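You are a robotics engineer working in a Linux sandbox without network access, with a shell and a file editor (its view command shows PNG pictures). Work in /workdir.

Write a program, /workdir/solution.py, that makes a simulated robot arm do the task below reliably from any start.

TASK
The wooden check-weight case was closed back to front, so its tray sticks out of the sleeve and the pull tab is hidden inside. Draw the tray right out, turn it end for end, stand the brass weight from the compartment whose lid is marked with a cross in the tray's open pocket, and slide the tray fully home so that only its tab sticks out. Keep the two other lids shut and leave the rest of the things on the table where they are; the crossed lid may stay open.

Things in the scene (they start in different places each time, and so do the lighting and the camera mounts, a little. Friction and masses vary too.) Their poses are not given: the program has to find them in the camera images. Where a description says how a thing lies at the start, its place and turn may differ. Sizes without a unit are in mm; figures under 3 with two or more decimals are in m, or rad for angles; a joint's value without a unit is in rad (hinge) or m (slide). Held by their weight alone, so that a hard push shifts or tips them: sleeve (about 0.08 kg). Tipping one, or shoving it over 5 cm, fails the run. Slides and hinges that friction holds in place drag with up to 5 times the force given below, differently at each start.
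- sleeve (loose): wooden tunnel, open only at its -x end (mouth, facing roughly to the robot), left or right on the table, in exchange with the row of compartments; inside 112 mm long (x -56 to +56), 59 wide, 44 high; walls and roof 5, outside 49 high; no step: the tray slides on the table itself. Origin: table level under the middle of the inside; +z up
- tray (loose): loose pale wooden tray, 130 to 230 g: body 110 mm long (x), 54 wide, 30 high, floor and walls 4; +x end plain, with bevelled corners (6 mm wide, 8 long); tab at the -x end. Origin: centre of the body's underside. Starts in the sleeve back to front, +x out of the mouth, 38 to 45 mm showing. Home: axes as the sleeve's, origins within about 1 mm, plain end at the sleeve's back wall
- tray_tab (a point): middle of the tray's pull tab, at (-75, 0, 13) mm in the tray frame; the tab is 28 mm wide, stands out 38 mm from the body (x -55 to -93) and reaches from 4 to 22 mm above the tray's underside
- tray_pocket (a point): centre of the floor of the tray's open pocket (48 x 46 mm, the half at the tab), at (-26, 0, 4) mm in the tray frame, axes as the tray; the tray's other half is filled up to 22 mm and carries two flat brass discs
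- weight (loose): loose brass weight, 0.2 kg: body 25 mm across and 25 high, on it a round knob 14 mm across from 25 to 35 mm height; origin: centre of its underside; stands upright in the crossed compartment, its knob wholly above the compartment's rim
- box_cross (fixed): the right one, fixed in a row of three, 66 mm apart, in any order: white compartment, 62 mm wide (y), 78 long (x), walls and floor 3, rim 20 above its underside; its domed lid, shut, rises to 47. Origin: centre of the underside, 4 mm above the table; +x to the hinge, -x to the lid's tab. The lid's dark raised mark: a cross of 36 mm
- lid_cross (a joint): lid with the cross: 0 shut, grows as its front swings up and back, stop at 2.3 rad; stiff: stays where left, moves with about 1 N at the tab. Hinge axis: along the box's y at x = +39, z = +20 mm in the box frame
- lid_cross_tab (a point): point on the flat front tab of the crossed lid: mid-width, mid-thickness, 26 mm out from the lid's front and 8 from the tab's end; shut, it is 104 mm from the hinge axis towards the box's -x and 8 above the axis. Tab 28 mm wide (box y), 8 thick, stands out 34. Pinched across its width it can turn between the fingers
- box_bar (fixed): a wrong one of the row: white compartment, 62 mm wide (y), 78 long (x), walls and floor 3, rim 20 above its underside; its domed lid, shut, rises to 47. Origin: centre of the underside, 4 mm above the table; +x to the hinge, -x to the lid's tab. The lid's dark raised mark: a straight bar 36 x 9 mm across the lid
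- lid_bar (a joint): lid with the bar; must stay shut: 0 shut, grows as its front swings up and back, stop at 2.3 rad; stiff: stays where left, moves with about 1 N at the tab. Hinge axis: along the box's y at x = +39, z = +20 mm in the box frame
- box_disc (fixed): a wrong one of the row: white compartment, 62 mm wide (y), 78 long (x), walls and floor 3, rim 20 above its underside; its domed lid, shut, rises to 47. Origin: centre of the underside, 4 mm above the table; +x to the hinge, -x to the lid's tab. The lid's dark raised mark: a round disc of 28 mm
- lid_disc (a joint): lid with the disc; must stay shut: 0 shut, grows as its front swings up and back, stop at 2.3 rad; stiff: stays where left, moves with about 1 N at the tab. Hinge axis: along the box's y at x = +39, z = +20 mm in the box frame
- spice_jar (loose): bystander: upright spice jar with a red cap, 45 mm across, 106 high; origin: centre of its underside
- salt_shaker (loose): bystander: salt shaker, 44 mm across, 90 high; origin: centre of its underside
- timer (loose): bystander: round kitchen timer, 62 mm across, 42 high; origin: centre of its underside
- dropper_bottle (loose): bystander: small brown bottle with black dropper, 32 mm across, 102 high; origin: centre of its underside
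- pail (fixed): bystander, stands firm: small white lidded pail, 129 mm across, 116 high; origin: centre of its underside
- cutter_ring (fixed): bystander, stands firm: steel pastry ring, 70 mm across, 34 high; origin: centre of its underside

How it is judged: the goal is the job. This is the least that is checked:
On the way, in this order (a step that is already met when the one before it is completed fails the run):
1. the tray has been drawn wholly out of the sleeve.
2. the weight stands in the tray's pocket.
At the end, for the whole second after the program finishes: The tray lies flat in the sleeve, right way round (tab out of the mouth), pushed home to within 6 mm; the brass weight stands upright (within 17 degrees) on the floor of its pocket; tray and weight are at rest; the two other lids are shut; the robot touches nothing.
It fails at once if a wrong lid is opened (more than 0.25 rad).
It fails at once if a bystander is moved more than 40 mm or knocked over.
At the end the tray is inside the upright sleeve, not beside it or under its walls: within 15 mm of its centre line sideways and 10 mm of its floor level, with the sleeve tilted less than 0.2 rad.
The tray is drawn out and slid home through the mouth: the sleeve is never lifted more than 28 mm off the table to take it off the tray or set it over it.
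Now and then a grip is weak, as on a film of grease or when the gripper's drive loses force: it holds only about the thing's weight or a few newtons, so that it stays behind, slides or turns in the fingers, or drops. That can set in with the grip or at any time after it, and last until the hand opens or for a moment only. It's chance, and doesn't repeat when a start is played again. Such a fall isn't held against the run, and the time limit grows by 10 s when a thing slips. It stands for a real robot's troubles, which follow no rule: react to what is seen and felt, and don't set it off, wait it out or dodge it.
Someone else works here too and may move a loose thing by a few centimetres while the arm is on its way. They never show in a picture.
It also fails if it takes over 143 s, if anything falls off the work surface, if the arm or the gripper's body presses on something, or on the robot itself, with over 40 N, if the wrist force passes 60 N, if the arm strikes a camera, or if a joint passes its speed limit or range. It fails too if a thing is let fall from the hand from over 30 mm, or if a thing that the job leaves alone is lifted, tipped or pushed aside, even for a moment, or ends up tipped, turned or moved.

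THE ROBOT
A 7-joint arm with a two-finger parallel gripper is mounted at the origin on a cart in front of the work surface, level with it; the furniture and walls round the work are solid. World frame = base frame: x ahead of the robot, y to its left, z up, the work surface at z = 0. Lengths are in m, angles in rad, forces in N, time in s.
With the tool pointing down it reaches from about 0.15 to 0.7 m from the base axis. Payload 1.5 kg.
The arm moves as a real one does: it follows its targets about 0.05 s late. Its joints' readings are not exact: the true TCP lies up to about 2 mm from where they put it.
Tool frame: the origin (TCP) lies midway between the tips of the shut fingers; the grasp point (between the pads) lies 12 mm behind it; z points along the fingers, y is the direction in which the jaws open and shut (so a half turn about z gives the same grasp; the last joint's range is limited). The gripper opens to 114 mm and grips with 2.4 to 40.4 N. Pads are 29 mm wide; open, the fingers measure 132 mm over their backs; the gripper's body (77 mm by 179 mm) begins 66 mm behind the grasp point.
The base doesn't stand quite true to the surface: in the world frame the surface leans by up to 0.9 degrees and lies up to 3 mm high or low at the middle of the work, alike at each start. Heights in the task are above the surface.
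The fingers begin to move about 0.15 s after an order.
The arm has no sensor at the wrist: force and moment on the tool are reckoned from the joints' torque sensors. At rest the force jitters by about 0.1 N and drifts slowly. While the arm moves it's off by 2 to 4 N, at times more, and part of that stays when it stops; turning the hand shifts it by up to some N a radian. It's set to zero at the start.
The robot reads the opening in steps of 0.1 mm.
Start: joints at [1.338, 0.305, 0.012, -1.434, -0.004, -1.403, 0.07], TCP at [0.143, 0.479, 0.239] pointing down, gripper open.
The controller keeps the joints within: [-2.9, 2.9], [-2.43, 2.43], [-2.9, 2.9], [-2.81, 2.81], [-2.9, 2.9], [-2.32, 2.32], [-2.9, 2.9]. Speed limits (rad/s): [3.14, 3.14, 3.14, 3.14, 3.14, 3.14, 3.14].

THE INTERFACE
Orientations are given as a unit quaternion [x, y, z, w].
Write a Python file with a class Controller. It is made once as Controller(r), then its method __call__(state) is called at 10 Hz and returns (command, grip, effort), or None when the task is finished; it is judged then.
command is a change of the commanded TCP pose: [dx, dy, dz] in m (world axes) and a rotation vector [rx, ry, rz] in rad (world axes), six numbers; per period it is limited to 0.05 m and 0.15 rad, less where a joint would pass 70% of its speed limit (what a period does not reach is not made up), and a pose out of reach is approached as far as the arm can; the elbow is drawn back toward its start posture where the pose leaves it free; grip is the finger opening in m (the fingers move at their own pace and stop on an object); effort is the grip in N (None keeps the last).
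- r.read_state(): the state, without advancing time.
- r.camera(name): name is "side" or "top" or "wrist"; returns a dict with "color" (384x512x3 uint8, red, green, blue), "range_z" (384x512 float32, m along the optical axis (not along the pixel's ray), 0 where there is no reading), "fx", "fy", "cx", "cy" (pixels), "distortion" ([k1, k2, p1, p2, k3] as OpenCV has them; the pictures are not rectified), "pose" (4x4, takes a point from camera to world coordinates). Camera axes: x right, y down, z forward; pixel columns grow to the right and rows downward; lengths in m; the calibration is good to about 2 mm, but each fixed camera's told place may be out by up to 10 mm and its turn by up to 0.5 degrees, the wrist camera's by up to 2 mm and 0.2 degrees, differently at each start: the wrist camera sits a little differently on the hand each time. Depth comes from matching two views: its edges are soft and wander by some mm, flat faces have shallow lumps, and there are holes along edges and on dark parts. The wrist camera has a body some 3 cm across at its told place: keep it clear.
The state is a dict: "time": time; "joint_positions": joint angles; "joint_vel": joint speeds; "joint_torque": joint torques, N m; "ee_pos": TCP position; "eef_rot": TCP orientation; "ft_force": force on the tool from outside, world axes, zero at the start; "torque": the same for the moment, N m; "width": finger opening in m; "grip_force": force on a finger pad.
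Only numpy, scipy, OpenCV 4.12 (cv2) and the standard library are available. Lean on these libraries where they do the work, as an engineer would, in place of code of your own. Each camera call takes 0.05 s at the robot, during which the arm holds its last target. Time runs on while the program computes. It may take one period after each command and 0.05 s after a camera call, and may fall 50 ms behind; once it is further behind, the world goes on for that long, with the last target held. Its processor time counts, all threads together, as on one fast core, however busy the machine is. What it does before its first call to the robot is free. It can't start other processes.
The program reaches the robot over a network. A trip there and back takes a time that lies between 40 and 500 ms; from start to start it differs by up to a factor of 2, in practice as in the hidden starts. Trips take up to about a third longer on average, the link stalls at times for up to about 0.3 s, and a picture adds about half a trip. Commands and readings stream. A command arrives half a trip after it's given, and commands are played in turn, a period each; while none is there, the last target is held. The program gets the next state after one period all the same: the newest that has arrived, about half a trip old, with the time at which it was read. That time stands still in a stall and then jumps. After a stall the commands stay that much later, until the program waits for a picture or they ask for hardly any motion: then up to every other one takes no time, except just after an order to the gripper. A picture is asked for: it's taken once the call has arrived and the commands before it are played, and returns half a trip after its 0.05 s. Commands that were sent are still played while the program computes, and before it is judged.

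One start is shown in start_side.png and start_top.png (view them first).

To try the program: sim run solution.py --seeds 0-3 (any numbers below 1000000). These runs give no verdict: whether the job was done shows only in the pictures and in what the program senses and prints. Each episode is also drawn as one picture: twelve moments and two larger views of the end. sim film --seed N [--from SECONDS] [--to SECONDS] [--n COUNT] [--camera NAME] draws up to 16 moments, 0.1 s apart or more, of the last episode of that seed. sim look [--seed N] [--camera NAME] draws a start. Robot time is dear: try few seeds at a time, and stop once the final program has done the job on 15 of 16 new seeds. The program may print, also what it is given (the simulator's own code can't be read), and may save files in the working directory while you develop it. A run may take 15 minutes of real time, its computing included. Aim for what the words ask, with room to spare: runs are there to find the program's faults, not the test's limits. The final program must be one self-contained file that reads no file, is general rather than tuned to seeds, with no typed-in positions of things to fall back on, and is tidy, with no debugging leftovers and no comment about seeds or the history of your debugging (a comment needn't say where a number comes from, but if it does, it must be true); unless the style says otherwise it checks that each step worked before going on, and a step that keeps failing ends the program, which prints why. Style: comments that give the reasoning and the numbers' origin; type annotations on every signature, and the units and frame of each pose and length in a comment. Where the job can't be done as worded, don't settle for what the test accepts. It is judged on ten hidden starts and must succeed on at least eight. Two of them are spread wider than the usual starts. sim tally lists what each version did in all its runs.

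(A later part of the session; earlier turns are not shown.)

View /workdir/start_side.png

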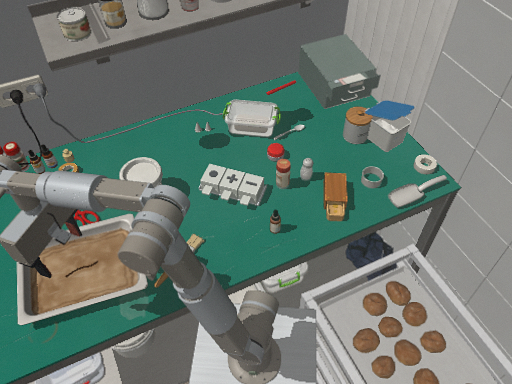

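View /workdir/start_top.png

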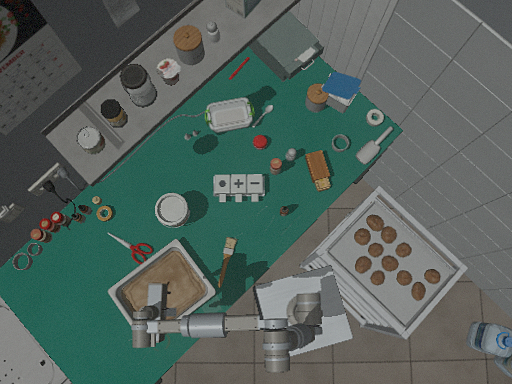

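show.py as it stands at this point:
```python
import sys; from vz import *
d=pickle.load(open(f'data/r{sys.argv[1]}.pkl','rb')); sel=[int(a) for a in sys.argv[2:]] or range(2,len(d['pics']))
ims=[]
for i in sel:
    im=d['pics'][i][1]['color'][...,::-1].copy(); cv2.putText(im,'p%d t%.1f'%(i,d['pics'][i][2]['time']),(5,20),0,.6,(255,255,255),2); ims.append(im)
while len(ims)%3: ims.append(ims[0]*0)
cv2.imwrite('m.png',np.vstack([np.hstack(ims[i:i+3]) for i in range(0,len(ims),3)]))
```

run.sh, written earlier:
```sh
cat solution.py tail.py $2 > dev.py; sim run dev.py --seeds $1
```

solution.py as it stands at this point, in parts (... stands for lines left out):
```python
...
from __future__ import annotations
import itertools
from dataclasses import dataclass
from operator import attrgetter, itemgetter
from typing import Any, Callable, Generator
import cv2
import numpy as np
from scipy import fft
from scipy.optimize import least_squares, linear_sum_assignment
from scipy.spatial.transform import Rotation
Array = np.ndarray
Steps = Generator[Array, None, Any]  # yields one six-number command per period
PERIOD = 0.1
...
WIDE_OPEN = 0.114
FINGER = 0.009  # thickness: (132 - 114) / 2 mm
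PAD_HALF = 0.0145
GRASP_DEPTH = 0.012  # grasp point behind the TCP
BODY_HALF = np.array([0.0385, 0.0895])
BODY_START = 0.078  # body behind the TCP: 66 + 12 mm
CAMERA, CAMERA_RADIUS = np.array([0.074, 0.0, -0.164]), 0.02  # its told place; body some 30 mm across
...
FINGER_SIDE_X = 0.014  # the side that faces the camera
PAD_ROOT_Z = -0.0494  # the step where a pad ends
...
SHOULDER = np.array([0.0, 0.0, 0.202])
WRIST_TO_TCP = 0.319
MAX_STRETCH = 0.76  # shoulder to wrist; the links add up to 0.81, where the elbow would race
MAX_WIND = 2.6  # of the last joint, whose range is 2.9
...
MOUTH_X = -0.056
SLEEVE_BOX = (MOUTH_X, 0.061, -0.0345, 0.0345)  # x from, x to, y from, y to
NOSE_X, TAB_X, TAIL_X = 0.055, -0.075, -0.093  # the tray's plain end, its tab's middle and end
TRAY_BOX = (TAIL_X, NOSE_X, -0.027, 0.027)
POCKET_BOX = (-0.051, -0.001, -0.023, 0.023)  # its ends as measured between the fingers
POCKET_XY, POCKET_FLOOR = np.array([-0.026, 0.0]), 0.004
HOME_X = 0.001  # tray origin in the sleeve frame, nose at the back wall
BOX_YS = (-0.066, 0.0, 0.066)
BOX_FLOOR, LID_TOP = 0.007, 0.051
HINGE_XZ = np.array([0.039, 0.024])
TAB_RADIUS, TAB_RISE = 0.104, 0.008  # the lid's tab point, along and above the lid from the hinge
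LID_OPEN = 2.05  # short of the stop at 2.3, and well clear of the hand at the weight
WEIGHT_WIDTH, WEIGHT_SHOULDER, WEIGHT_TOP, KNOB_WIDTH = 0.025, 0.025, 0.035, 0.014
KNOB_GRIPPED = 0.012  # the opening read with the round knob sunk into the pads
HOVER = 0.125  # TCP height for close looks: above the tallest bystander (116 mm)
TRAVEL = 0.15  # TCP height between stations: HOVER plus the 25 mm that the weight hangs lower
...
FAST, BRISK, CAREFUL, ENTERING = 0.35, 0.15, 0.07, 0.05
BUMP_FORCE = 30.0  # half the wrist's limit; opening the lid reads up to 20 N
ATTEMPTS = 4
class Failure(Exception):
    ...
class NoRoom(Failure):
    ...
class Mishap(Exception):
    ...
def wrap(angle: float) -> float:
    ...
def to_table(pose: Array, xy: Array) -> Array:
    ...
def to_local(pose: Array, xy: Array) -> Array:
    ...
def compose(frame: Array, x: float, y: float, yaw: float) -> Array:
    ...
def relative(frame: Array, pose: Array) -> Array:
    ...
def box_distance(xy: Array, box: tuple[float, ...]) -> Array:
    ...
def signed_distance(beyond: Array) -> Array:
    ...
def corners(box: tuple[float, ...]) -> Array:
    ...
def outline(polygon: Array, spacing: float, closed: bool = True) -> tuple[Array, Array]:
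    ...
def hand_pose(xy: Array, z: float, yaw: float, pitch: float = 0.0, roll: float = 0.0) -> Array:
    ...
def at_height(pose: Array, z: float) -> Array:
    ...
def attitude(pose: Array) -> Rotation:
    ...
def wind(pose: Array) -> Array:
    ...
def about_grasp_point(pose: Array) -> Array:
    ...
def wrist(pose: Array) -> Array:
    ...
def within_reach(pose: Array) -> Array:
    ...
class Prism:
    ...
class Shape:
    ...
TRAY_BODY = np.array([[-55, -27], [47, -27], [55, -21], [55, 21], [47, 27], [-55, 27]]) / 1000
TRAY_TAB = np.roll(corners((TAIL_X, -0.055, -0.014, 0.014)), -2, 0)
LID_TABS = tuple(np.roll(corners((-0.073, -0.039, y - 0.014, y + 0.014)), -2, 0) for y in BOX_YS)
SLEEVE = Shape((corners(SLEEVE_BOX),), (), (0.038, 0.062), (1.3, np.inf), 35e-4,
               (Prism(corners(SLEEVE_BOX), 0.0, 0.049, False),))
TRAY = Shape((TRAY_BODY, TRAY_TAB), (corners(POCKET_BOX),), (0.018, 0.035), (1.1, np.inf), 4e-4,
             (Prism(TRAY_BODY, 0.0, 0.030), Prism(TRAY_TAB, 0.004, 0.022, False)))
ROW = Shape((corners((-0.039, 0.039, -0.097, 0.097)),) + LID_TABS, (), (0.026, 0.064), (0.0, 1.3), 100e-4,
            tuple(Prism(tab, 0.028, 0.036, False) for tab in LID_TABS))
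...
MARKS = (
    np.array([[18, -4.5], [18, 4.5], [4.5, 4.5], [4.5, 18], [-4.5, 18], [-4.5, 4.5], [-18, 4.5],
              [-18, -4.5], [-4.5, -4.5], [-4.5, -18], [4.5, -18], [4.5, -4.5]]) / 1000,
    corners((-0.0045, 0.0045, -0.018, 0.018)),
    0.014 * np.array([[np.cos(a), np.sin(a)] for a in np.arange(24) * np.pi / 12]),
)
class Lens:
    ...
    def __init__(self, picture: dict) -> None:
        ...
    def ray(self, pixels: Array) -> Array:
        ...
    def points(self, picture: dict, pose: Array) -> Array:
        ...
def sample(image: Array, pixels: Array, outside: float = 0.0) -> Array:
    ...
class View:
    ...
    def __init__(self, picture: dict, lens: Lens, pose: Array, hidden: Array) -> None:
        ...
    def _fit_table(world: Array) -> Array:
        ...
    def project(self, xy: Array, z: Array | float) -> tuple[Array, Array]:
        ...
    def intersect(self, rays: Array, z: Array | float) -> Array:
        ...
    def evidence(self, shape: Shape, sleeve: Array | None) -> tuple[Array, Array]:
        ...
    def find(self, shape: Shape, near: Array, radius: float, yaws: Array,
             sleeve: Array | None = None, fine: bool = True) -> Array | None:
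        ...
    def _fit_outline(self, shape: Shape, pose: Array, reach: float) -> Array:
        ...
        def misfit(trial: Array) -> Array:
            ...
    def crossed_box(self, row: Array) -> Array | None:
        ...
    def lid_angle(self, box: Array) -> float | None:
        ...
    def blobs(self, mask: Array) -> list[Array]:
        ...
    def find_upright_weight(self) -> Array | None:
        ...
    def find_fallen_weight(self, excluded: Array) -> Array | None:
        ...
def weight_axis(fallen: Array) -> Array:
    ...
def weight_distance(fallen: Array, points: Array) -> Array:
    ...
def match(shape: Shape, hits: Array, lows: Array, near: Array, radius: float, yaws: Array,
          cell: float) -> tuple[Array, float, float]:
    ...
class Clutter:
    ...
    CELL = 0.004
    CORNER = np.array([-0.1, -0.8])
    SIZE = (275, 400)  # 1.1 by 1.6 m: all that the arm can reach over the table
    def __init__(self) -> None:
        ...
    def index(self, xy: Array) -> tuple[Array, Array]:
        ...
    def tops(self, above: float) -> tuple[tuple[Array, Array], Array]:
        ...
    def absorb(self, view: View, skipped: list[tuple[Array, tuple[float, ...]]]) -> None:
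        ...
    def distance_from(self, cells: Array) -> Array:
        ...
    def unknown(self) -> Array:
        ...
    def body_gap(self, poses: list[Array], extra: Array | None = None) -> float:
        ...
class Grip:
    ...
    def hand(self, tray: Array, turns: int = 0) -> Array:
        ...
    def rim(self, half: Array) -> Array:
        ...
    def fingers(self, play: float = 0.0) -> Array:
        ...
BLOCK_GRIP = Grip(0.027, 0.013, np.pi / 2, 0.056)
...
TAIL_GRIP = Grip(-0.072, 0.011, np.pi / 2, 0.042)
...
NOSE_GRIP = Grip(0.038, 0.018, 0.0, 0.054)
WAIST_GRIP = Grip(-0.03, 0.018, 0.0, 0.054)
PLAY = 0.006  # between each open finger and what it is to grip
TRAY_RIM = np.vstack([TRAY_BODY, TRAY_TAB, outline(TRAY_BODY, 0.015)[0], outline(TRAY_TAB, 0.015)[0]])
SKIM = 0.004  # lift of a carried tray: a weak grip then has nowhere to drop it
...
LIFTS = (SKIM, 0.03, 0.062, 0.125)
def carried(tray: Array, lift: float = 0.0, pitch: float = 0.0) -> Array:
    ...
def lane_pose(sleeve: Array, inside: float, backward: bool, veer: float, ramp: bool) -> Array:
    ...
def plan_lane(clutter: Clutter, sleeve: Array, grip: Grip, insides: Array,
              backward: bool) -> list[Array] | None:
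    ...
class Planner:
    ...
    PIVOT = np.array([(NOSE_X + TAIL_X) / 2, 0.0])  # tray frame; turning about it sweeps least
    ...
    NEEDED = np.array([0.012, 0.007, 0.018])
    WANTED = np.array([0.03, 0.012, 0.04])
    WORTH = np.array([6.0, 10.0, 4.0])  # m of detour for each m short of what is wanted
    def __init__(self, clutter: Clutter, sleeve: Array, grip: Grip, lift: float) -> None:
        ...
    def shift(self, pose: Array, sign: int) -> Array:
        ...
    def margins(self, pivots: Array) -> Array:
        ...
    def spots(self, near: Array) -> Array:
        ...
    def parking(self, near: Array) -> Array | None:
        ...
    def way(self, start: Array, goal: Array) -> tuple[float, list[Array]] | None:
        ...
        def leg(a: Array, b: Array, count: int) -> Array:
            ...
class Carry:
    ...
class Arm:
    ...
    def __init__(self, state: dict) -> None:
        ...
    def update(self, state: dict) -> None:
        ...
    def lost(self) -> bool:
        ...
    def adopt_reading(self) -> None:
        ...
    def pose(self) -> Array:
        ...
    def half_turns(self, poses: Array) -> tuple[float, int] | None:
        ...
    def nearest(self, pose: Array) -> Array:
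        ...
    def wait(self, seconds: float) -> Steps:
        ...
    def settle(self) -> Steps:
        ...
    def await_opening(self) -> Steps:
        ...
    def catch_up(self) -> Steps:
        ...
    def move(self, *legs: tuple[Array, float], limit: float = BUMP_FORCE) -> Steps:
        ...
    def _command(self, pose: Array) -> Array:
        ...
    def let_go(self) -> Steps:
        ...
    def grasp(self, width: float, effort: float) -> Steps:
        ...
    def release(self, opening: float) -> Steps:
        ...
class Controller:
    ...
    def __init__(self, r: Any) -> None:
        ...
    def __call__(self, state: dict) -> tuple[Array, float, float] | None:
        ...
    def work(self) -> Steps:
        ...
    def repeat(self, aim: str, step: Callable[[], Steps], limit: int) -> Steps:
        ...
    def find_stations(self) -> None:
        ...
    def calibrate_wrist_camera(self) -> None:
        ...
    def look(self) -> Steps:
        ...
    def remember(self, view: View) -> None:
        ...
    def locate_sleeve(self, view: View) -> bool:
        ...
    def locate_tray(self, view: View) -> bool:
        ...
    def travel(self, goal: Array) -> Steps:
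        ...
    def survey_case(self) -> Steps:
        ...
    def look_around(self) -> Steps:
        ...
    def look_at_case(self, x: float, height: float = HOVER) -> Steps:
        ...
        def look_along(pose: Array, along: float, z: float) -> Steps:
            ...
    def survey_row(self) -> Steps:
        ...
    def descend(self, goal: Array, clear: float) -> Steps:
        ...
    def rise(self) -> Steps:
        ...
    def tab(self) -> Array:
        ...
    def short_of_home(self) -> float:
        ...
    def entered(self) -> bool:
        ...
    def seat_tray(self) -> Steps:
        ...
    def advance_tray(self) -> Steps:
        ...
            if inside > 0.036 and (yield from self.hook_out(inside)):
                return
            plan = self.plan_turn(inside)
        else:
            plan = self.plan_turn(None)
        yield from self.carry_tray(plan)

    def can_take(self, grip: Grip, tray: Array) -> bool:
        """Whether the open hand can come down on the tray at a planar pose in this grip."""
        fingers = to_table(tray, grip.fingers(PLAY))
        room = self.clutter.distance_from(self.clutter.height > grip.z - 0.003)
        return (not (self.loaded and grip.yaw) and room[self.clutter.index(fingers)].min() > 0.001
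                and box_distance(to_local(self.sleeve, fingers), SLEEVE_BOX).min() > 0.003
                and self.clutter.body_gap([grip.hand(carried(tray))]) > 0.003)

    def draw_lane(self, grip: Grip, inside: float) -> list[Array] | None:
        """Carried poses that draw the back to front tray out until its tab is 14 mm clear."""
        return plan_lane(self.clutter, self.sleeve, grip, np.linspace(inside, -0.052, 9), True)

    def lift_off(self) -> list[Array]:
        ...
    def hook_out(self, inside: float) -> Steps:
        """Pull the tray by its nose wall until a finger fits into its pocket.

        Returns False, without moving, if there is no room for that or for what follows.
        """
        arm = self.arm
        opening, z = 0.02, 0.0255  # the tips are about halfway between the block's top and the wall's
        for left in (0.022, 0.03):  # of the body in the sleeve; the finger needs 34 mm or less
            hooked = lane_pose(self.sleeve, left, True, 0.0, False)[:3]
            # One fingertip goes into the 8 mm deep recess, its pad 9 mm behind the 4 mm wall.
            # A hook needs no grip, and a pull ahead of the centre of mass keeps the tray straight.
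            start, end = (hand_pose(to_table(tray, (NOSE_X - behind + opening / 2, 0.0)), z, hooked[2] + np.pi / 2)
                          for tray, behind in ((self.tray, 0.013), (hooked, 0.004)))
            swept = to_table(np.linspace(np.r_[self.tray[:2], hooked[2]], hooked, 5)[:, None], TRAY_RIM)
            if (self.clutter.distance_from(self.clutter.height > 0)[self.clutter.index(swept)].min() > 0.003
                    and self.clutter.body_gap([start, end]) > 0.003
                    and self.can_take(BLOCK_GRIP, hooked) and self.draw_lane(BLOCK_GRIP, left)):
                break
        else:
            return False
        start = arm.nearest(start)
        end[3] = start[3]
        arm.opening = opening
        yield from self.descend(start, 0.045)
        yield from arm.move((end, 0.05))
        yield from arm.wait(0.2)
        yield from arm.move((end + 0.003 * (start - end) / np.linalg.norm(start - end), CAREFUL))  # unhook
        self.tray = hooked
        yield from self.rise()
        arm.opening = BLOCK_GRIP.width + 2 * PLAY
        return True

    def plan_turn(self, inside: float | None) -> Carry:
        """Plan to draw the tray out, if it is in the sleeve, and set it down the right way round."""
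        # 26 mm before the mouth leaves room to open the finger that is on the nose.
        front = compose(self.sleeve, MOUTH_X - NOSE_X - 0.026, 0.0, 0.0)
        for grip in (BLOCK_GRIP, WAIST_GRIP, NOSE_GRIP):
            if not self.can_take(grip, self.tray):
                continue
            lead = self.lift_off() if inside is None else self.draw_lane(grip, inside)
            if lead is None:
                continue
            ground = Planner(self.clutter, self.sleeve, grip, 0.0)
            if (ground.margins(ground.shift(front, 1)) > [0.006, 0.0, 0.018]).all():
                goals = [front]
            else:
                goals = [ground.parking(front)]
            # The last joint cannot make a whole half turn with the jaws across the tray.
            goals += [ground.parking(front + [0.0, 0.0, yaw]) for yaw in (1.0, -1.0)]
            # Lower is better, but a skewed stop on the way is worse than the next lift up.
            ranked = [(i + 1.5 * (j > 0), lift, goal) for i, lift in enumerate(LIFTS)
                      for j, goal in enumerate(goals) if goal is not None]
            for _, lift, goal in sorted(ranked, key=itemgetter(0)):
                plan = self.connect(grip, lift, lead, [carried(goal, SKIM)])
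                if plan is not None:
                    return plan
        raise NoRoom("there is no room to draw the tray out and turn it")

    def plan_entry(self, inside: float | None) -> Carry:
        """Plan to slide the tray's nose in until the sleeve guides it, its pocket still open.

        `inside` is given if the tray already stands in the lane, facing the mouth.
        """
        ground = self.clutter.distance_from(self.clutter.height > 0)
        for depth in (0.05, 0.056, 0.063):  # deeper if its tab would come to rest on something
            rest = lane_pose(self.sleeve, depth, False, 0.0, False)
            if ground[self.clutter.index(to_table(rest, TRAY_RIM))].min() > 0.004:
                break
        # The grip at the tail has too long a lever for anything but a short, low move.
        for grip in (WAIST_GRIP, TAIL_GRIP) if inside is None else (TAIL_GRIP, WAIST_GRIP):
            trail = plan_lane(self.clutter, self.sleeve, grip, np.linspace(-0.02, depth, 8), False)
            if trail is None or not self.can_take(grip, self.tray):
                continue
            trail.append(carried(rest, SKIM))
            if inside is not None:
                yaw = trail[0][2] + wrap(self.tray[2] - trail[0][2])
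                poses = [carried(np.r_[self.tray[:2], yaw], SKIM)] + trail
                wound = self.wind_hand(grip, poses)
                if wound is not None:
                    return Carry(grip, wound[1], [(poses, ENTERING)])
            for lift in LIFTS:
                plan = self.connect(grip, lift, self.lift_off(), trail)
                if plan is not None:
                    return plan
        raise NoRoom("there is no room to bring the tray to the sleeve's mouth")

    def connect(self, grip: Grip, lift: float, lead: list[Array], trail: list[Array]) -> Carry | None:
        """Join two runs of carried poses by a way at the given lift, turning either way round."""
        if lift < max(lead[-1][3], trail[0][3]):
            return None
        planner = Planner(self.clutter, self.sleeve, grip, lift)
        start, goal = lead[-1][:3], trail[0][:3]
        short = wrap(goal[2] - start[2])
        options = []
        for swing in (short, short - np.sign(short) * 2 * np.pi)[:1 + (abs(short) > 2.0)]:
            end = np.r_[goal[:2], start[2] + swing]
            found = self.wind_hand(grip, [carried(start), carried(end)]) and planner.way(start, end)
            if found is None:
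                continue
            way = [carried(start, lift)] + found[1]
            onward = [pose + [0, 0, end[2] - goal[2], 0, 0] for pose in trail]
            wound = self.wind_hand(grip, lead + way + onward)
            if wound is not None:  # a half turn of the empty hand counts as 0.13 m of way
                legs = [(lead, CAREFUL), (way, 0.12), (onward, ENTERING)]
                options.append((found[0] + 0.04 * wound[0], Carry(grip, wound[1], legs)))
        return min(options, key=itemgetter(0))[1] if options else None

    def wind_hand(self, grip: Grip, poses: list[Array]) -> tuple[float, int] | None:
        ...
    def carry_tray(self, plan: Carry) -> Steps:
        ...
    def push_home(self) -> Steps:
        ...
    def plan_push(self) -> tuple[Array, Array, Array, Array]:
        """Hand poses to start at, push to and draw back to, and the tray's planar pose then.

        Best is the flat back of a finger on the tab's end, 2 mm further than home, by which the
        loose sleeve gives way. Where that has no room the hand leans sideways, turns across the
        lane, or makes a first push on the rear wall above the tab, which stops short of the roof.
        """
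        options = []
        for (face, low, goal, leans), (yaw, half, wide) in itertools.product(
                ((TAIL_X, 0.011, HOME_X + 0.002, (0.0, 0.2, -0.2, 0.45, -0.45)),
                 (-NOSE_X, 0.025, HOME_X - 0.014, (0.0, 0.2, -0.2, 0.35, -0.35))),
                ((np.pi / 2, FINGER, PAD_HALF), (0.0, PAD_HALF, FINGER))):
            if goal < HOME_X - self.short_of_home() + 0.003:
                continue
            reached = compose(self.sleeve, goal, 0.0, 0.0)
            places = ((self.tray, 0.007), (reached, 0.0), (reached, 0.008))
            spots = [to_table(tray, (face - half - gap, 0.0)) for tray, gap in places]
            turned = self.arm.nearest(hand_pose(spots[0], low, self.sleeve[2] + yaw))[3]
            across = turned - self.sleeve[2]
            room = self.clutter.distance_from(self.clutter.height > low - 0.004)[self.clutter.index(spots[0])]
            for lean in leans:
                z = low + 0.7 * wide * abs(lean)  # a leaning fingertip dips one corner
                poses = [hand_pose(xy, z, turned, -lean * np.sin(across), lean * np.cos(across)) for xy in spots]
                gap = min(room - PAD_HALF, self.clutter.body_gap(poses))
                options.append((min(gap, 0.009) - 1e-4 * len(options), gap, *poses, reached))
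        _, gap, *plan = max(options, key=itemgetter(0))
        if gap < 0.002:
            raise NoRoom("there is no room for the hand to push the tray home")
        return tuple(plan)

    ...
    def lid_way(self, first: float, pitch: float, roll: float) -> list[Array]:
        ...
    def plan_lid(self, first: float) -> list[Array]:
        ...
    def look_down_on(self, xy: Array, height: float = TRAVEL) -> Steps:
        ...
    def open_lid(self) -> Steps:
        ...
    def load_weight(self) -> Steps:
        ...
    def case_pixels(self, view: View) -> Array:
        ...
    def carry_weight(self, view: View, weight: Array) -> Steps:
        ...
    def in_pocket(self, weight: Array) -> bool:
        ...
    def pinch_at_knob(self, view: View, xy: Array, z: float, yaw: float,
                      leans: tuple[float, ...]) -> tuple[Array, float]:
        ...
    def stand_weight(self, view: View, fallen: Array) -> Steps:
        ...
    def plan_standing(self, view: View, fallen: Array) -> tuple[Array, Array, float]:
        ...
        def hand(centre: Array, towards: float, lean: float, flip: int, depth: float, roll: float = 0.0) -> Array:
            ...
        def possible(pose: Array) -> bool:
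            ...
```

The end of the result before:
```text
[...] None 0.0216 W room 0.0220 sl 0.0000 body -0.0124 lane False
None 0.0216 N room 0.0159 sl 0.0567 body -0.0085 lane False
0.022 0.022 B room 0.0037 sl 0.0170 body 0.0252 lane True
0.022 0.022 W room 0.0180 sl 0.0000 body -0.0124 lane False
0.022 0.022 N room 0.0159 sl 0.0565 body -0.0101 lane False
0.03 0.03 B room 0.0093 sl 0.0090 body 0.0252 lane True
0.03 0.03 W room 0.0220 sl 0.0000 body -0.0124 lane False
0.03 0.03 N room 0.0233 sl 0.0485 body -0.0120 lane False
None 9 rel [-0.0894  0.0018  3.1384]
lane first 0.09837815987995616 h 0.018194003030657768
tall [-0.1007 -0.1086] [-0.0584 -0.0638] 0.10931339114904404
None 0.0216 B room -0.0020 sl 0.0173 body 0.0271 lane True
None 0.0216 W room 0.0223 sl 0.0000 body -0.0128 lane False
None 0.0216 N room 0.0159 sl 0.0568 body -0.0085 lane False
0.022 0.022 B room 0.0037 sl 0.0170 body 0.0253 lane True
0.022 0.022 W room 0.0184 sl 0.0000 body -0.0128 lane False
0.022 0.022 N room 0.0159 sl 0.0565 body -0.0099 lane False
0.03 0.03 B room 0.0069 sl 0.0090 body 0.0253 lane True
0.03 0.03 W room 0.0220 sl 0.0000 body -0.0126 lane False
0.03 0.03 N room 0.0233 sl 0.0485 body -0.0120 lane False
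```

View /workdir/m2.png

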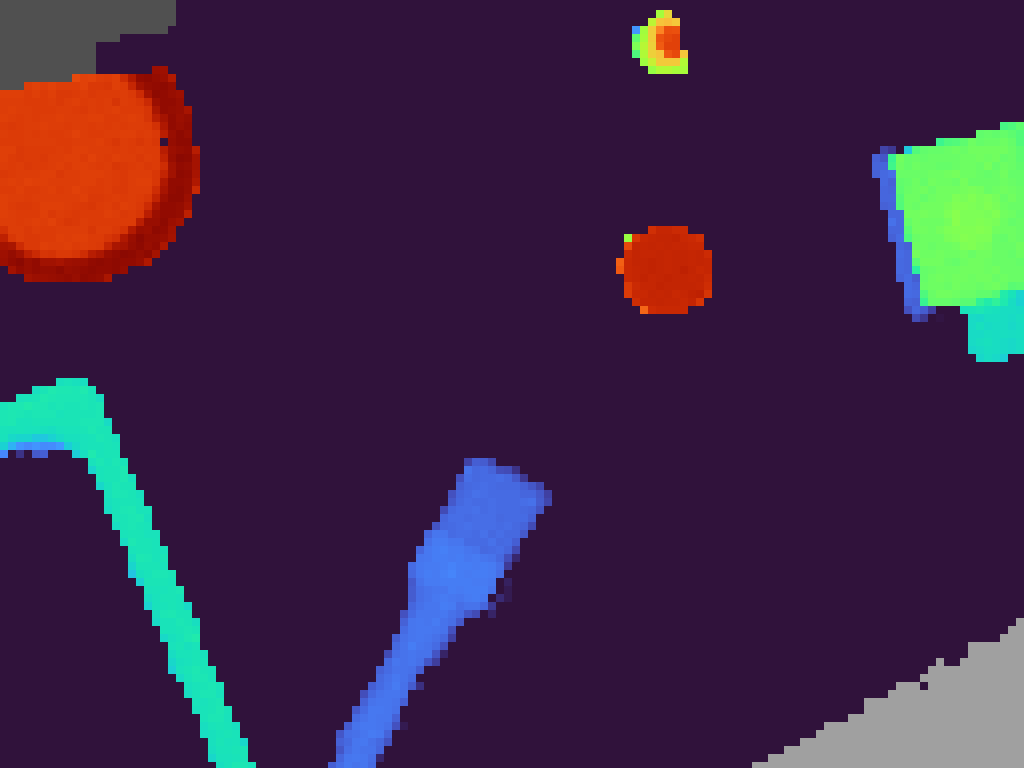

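```bash
cd /workdir && python - <<'E'
s=open('solution.py').read()
def rep(a,b,n=1):
    global s
    assert s.count(a)==n,a
    s=s.replace(a,b)
rep('''    def can_take(self, grip: Grip, tray: Array) -> bool:
        """Whether the open hand can come down on the tray at a planar pose in this grip."""
        fingers = to_table(tray, grip.fingers(PLAY))
        room = self.clutter.distance_from(self.clutter.height > grip.z - 0.003)
        return (not (self.loaded and grip.yaw) and room[self.clutter.index(fingers)].min() > 0.001
                and box_distance(to_local(self.sleeve, fingers), SLEEVE_BOX).min() > 0.003
                and self.clutter.body_gap([grip.hand(carried(tray))]) > 0.003)
''','''    def spare_room(self, grip: Grip, tray: Array) -> float:
        """Room to spare as the open hand comes down on the tray at a planar pose in this grip."""
        if self.loaded and grip.yaw:  # the weight is where one finger would go
            return -np.inf
        fingers = to_table(tray, grip.fingers(PLAY))
        room = self.clutter.distance_from(self.clutter.height > grip.z - 0.003)
        return min(room[self.clutter.index(fingers)].min() - 0.001,
                   box_distance(to_local(self.sleeve, fingers), SLEEVE_BOX).min() - 0.003,
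                   self.clutter.body_gap([grip.hand(carried(tray))]) - 0.003)
''')
rep('''        for left in (0.022, 0.03):  # of the body in the sleeve; the finger needs 34 mm or less
            hooked''','''        options = []
        for left in (0.022, 0.026, 0.03, 0.032):  # of the body in the sleeve; the finger needs 34 mm or less
            hooked''')
rep('''            if (self.clutter.distance_from(self.clutter.height > 0)[self.clutter.index(swept)].min() > 0.003
                    and self.clutter.body_gap([start, end]) > 0.003
                    and self.can_take(BLOCK_GRIP, hooked) and self.draw_lane(BLOCK_GRIP, left)):
                break
        else:
            return False
''','''            spare = min(self.clutter.distance_from(self.clutter.height > 0)[self.clutter.index(swept)].min() - 0.003,
                        self.clutter.body_gap([start, end]) - 0.003, self.spare_room(BLOCK_GRIP, hooked))
            if spare > 0 and self.draw_lane(BLOCK_GRIP, left):
                options.append((min(spare, 0.007), start, end, hooked))
                if spare > 0.007:  # more than the tray strays sideways, plus one cell of the map
                    break
        if not options:
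            return False
        _, start, end, hooked = max(options, key=itemgetter(0))
''')
rep("if not self.can_take(grip, self.tray):","if self.spare_room(grip, self.tray) <= 0:")
rep("if trail is None or not self.can_take(grip, self.tray):","if trail is None or self.spare_room(grip, self.tray) <= 0:")
open('solution.py','w').write(s)
E
grep -n can_take *.py | grep -v -e dev.py -e dbg_; sh run.sh 41,59,94,56,44 2>&1 | grep -v -e "case dS" -e calib -e drawn
```

```text
seed 41: ran (85.05 s, 0.95 s of it while the program computed)
  peaks (forces smoothed over 0.04 s; joint_speed as a share of its limit): {'wrist_N': 9.33, 'joint_speed': 0.5}
  printed:
         carry grip 0.027 maxlift 0.030 ramp True lead_end [-0.163   0.     -3.1416] end [-0.2547 -0.0528  0.    ] bodygap 0.025
      19.6    grasp 55.8 F 35.0 err [ 0.1 -0.1 -0.1] [-0.6 -1.1  0.6]
         carry grip -0.072 maxlift 0.030 ramp True lead_end [-0.2562 -0.0491 -0.0142] end [-0.055 -0.     0.   ] bodygap 0.023
      36.0    grasp 41.8 F 35.0 err [-0.1 -0.1 -0.3] [ 0.4 -2.4  1.9]
      46.1 p9 box [ 0.5172 -0.1571  0.2383] row [ 0.5016 -0.0929  0.2383]
      49.0    grasp 27.9 F 15.0 err [ 0.  -0.  -0.2] [-1.1 -2.2  1. ]
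           lid_angle 2.0387002624644843
           find_upright_weight [ 0.518  -0.1524  0.0067]
         knob at [0.0019 0.0044] turn 0.00 lean 0.0 0.026 gap 0.039
      59.1    grasp 11.5 F 30.0 err [-0.1  0.1 -0.1] [-0.4 -1.6 -0. ]
         knob at [0.0071 0.37  ] turn 0.00 lean 0.0 0.026 gap 0.025
           find_upright_weight [0.4359 0.2043 0.0041]
         push [ 0.025   1.5708 -0.      0.    ] gap 0.024
         push [ 0.011   1.5708 -0.      0.    ] gap 0.022
    Done: the tray is home with the weight in its pocket.
    tag 9604857 cpu 6.6 weak []
seed 59: ran (70.33 s, 0.47 s of it while the program computed)
  peaks (forces smoothed over 0.04 s; joint_speed as a share of its limit): {'wrist_N': 11.02, 'joint_speed': 0.46}
  printed:
         carry grip 0.027 maxlift 0.004 ramp False lead_end [-0.163  -0.     -3.1416] end [-0.137  0.     0.   ] bodygap 0.031
      19.3    grasp 55.8 F 35.0 err [ 0.2 -0.   0. ] [-1.5  0.5  2.7]
         carry grip -0.072 maxlift 0.004 ramp False lead_end [-0.061 -0.     0.   ] end [-0.061 -0.     0.   ] bodygap 0.084
      30.4    grasp 41.8 F 35.0 err [-0.5  0.2 -1.3] [-3.1 -4.7 -0.7]
      38.1 p8 box [0.5505 0.2976 0.3502] row [0.5505 0.2976 0.3502]
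      40.8    grasp 27.9 F 15.0 err [-1.2 -0.7 -0.6] [ 0.7 -1.3  0.4]
           lid_angle 2.018796800233542
           find_upright_weight [0.5431 0.2973 0.0066]
         knob at [-0.0071  0.0023] turn 0.00 lean 0.0 0.026 gap 0.046
      50.4    grasp 11.4 F 30.0 err [-0.  -0.2  0. ] [ 1.6 -3.7  1.8]
         knob at [-0.1857 -0.4426] turn 0.00 lean 0.0 0.026 gap 0.104
           find_upright_weight [ 0.527  -0.1807  0.004 ]
         push [ 0.011   1.5708 -0.      0.    ] gap 0.082
    Done: the tray is home with the weight in its pocket.
    tag 9581849 cpu 4.4 weak [(30.6, 15.3)]
seed 94: ran (75.72 s, 0.73 s of it while the program computed)
  peaks (forces smoothed over 0.04 s; joint_speed as a share of its limit): {'wrist_N': 12.01, 'joint_speed': 0.5}
  printed:
         carry grip 0.027 maxlift 0.004 ramp False lead_end [-0.163   0.     -3.1416] end [-0.137 -0.     0.   ] bodygap 0.032
      21.6    grasp 55.8 F 35.0 err [ 0.1  0.  -0.2] [ 0.3 -1.2 -0. ]
         carry grip -0.072 maxlift 0.004 ramp False lead_end [-0.061 -0.     0.   ] end [-0.061 -0.     0.   ] bodygap 0.031
      33.4    grasp 41.8 F 35.0 err [-0.1  0.1 -0.3] [ 0.3  0.5 -2.2]
      41.2 p8 box [0.654  0.1649 0.2062] row [0.654  0.1649 0.2062]
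      44.1    grasp 27.9 F 15.0 err [-0.1 -0.5 -1. ] [ 0.5 -1.9  2.4]
           lid_angle 2.034988200101531
           find_upright_weight [0.6543 0.1633 0.0067]
         knob at [-0.     -0.0016] turn 0.00 lean 0.0 0.026 gap 0.041
      54.8    grasp 11.6 F 30.0 err [0.  0.1 0. ] [ 0.6  0.  -1.6]
         knob at [-0.1804 -0.2633] turn 0.00 lean 0.0 0.026 gap 0.050
           find_upright_weight [ 0.5294 -0.1293  0.0042]
         push [ 0.011   1.5708 -0.      0.    ] gap 0.030
    Done: the tray is home with the weight in its pocket.
    tag 9603372 cpu 4.7 weak []
seed 56: ran (68.73 s, 0.65 s of it while the program computed)
  peaks (forces smoothed over 0.04 s; joint_speed as a share of its limit): {'wrist_N': 16.58, 'joint_speed': 0.43}
  printed:
         carry grip 0.027 maxlift 0.004 ramp False lead_end [-0.163   0.     -3.1416] end [-0.137 -0.     0.   ] bodygap 0.039
      18.8    grasp 55.8 F 35.0 err [ 0.7  0.3 -0.2] [-3.2  1.6 -0.4]
         carry grip -0.072 maxlift 0.004 ramp False lead_end [-0.061  0.     0.   ] end [-0.061  0.     0.   ] bodygap 0.040
      29.9    grasp 41.8 F 35.0 err [-0.4 -0.2 -0.4] [ 1.7  2.4 -1.8]
      37.3 p8 box [ 0.5546 -0.0321  0.0183] row [ 0.5558 -0.0981  0.0183]
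      40.1    grasp 28.2 F 15.0 err [-0.5 -0.1 -1.5] [-1.8 -1.9 -1.6]
           lid_angle 2.0301118831931775
           find_upright_weight [ 0.5512 -0.0297  0.007 ]
         knob at [-0.0033  0.0025] turn 0.79 lean 0.0 0.026 gap 0.013
      49.8    grasp 11.5 F 30.0 err [-0.8  0.  -0.7] [ 0.1 -0.1 -1.8]
         knob at [-0.0143  0.2997] turn 0.00 lean 0.0 0.026 gap 0.038
           find_upright_weight [0.5343 0.2691 0.0041]
         push [ 0.011   1.5708 -0.      0.    ] gap 0.040
    Done: the tray is home with the weight in its pocket.
    tag 9561613 cpu 4.9 weak []
seed 44: ran (73.66 s, 0.64 s of it while the program computed)
  peaks (forces smoothed over 0.04 s; joint_speed as a share of its limit): {'wrist_N': 6.85, 'joint_speed': 0.53}
  printed:
         carry grip 0.027 maxlift 0.004 ramp False lead_end [-0.163   0.     -3.1416] end [-0.137  0.     0.   ] bodygap 0.036
      22.2    grasp 55.8 F 35.0 err [ 0.1  0.1 -0.1] [-1.1 -0.2  0.2]
         carry grip -0.072 maxlift 0.004 ramp False lead_end [-0.061  0.     0.   ] end [-0.061  0.     0.   ] bodygap 0.036
      33.6    grasp 41.8 F 35.0 err [-0.4 -0.1 -1.1] [-0.2 -4.1 -0.1]
      41.3 p8 box [ 0.5187 -0.0508  0.0646] row [ 0.523  -0.1166  0.0646]
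      44.1    grasp 28.3 F 15.0 err [-0.4  0.3 -0.2] [-0.3 -1.8  0.7]
           lid_angle 2.029846457238071
           find_upright_weight [ 0.5227 -0.0533  0.0068]
         knob at [ 0.0038 -0.0028] turn 0.00 lean 0.0 0.026 gap 0.009
      54.3    grasp 11.5 F 30.0 err [-0.   0.1 -0. ] [ 2.1 -2.2  2.3]
         knob at [0.0069 0.1798] turn -3.14 lean 0.0 0.026 gap 0.040
           find_upright_weight [0.5131 0.1286 0.0043]
         push [ 0.011  -1.5708  0.      0.    ] gap 0.034
    Done: the tray is home with the weight in its pocket.
    tag 9855811 cpu 5.4 weak []
5 run
```

```bash
cd /workdir && awk 'length>118{print FILENAME": "FNR": "length}' solution.py; ls -t . */ 2>/dev/null | head -20; python show.py 9604857 2 5 6 7 8 14 15 16 17 2>&1 | tail -1
```

```text
pics/:
film_46_94.png
film_46_59.png
film_46_56.png
film_46_44.png
film_46_41.png
film_41_61.png
film_41_60.png
film_41_41.png
film_41_38.png
film_37_7.png
film_36_114.png
film_35_117.png
film_35_116.png
film_35_115.png
film_32_114.png
part_1_115.png
film_31_117.png
film_30_115.png
film_30_114.png
IndexError: list index out of range
```

View /workdir/pics/film_46_41.png

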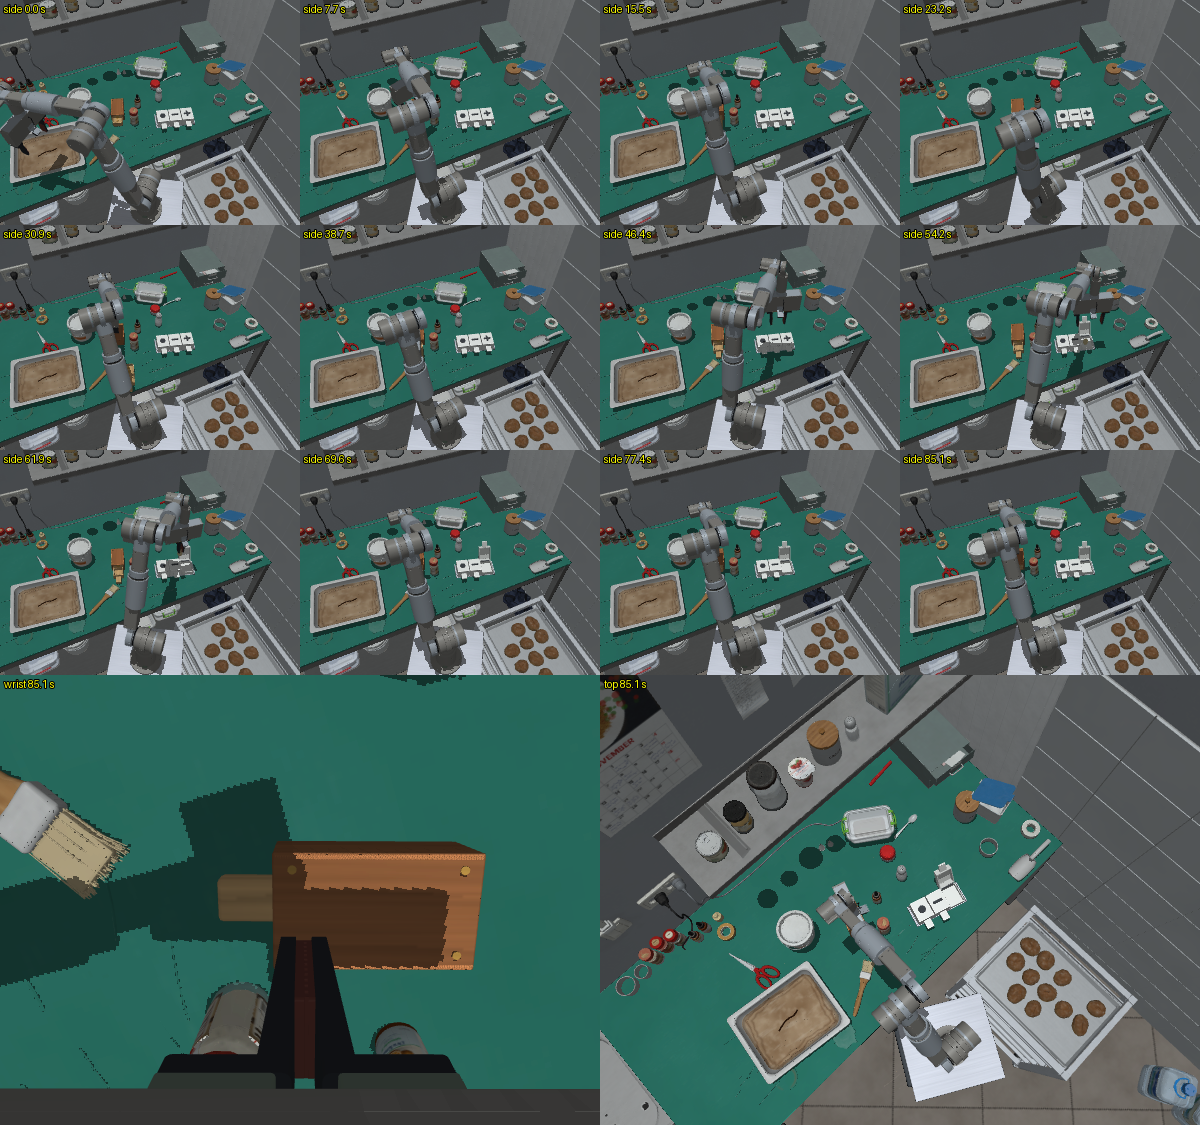

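```bash
cd /workdir && cat fault.py; cat faults.txt; cat topple.py
```

```text
FAULTS=eval(open('/workdir/faults.txt').read())   # {grasp number: seconds after the grasp}
class Controller(Controller):
    n=0; was=None; k=0
    def __call__(s,st):
        o=super().__call__(st)
        if o is None: return o
        h=s.arm.held
        if h and not s.was: s.n+=1; s.k=0
        s.was=h; s.k+=1
        if h and s.n in FAULTS and 0<=s.k-round(FAULTS[s.n]*10)<4:
            if s.k==round(FAULTS[s.n]*10): print(_t(s),'*** FAULT grasp',s.n,s.arm.pose)
            return o[0],h+.007,o[2]
        return o
    def look_at_case(s,*x):
        if 'nudge' in FAULTS and s.arm.held is None:
            d=np.r_[np.random.uniform(-.025,.025,2),np.random.uniform(-.15,.15)]; r=relative(s.sleeve,s.tray)
            s.sleeve=s.sleeve+d; s.tray=compose(s.sleeve,*r)
        return (yield from super().look_at_case(*x))
{4:2.3}
class Controller(Controller):
    done=False
    def look_at_case(s,*x):
        a=s.arm
        if a.held and not s.done:
            s.done=True; xy=to_table(s.row,(-0.16,0.0))
            yield from s.travel(hand_pose(xy,.15,np.random.choice([-1.4,1.4,0.3]),-0.85)); yield from s.descend(at_height(a.pose,.034),.04)
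            yield from a.release(.06); yield from s.rise(); s.weight=xy; raise Mishap('TOPPLED')
        return (yield from super().look_at_case(*x))
```

```bash
cd /workdir && echo "{1:4.0,4:1.0,6:0.4,'nudge':1}" > faults.txt; sh run.sh 59 fault.py 2>&1 | grep -v -e "case dS" -e calib -e drawn -e MOVED -e "TRAY OFF"
```

```text
seed 59: ran (81.35 s, 0.82 s of it while the program computed)
  peaks (forces smoothed over 0.04 s; joint_speed as a share of its limit): {'wrist_N': 13.45, 'joint_speed': 0.46}
  printed:
         carry grip 0.027 maxlift 0.004 ramp False lead_end [-0.163   0.     -3.1416] end [-0.137  0.     0.   ] bodygap 0.061
      19.6    grasp 55.9 F 19.7 err [-0.  -0.  -0.2] [-2.  -3.7  2.2]
      23.5 *** FAULT grasp 1 [ 0.4992 -0.2005  0.017   0.9687 -0.     -0.    ]
    24.6 s, trying to turn the tray and enter it: the thing slipped out of the fingers.
         carry grip -0.03 maxlift 0.004 ramp False lead_end [-0.1729  0.0199 -0.8692] end [-0.061 -0.    -0.   ] bodygap 0.024
      32.4    grasp 53.8 F 35.0 err [-0.6  0.2 -0.6] [-1.6 -4.1 -0. ]
      42.2 p8 box [0.5504 0.2978 0.3505] row [0.5504 0.2978 0.3505]
      45.0    grasp 27.9 F 15.0 err [-1.3 -0.9 -0.9] [ 1.8 -2.2  0.1]
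           lid_angle 2.0192828828566536
           find_upright_weight [0.543  0.2967 0.0065]
         knob at [-0.0074  0.0015] turn 0.00 lean 0.0 0.026 gap 0.045
      54.5    grasp 11.4 F 30.0 err [-0.1  0.1  0. ] [ 1.  -2.5  1.7]
      55.4 *** FAULT grasp 4 [0.543  0.2967 0.0377 0.3505 0.     0.    ]
    56.5 s, trying to put the weight into the pocket: the thing slipped out of the fingers.
           find_upright_weight [0.5435 0.2973 0.0066]
         knob at [-0.0067  0.0019] turn 0.00 lean 0.0 0.026 gap 0.046
      61.4    grasp 11.4 F 30.0 err [ 0.1 -0.1  0. ] [ 0.4 -3.2  0.6]
         knob at [-0.1843 -0.4421] turn 0.00 lean 0.0 0.026 gap 0.104
           find_upright_weight [ 0.5283 -0.1797  0.0041]
         push [ 0.011   1.5708 -0.      0.    ] gap 0.083
    Done: the tray is home with the weight in its pocket.
    tag 255569 cpu 6.1 weak [(19.6, 19.7), (24.3, 0.2)]
1 run
```

```bash
cd /workdir && md5sum solution.py && sim run solution.py --seeds 200-203 && sim run solution.py --seeds 204-207
```

```text
abbb3737342f3acca4b1a9915d8d2ba9  solution.py
seed 200: ran (80.88 s, 0.41 s of it while the program computed)
  peaks (forces smoothed over 0.04 s; joint_speed as a share of its limit): {'wrist_N': 11.39, 'joint_speed': 0.51}
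  printed:
    Done: the tray is home with the weight in its pocket.
seed 201: ran (18.23 s, 0.28 s of it while the program computed)
  peaks (forces smoothed over 0.04 s; joint_speed as a share of its limit): {'wrist_N': 6.14, 'joint_speed': 0.48}
  printed:
    9.7 s, trying to turn the tray and enter it: there is no room to draw the tray out and turn it.
    Stopped: there is no room to draw the tray out and turn it.
seed 202: ran (70.17 s, 0.51 s of it while the program computed)
  peaks (forces smoothed over 0.04 s; joint_speed as a share of its limit): {'wrist_N': 12.01, 'joint_speed': 0.55}
  printed:
    Done: the tray is home with the weight in its pocket.
seed 203: ran (69.15 s, 0.49 s of it while the program computed)
  peaks (forces smoothed over 0.04 s; joint_speed as a share of its limit): {'wrist_N': 14.16, 'joint_speed': 0.46}
  printed:
    Done: the tray is home with the weight in its pocket.
seed 200 drawn, picture: /workdir/pics/film_51_200.png
seed 201 drawn, picture: /workdir/pics/film_51_201.png
seed 202 drawn, picture: /workdir/pics/film_51_202.png
seed 203 drawn, picture: /workdir/pics/film_51_203.png
4 run
seed 204: ran (81.79 s, 0.76 s of it while the program computed)
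  peaks (forces smoothed over 0.04 s; joint_speed as a share of its limit): {'wrist_N': 11.74, 'joint_speed': 0.53}
  printed:
    Done: the tray is home with the weight in its pocket.
seed 205: ran (81.4 s, 0.75 s of it while the program computed)
  peaks (forces smoothed over 0.04 s; joint_speed as a share of its limit): {'wrist_N': 12.31, 'joint_speed': 0.47}
  printed:
    Done: the tray is home with the weight in its pocket.
seed 206: ran (72.24 s, 0.35 s of it while the program computed)
  peaks (forces smoothed over 0.04 s; joint_speed as a share of its limit): {'wrist_N': 13.1, 'joint_speed': 0.38}
  printed:
    Done: the tray is home with the weight in its pocket.
seed 207: ran (84.24 s, 0.4 s of it while the program computed)
  peaks (forces smoothed over 0.04 s; joint_speed as a share of its limit): {'wrist_N': 10.04, 'joint_speed': 0.53}
  printed:
    58.7 s, trying to put the weight into the pocket: the thing slipped out of the fingers.
    Done: the tray is home with the weight in its pocket.
seed 204 drawn, picture: /workdir/pics/film_55_204.png
seed 205 drawn, picture: /workdir/pics/film_55_205.png
seed 206 drawn, picture: /workdir/pics/film_55_206.png
seed 207 drawn, picture: /workdir/pics/film_55_207.png
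4 run
```

View /workdir/pics/film_51_201.png

View /workdir/pics/film_55_207.png

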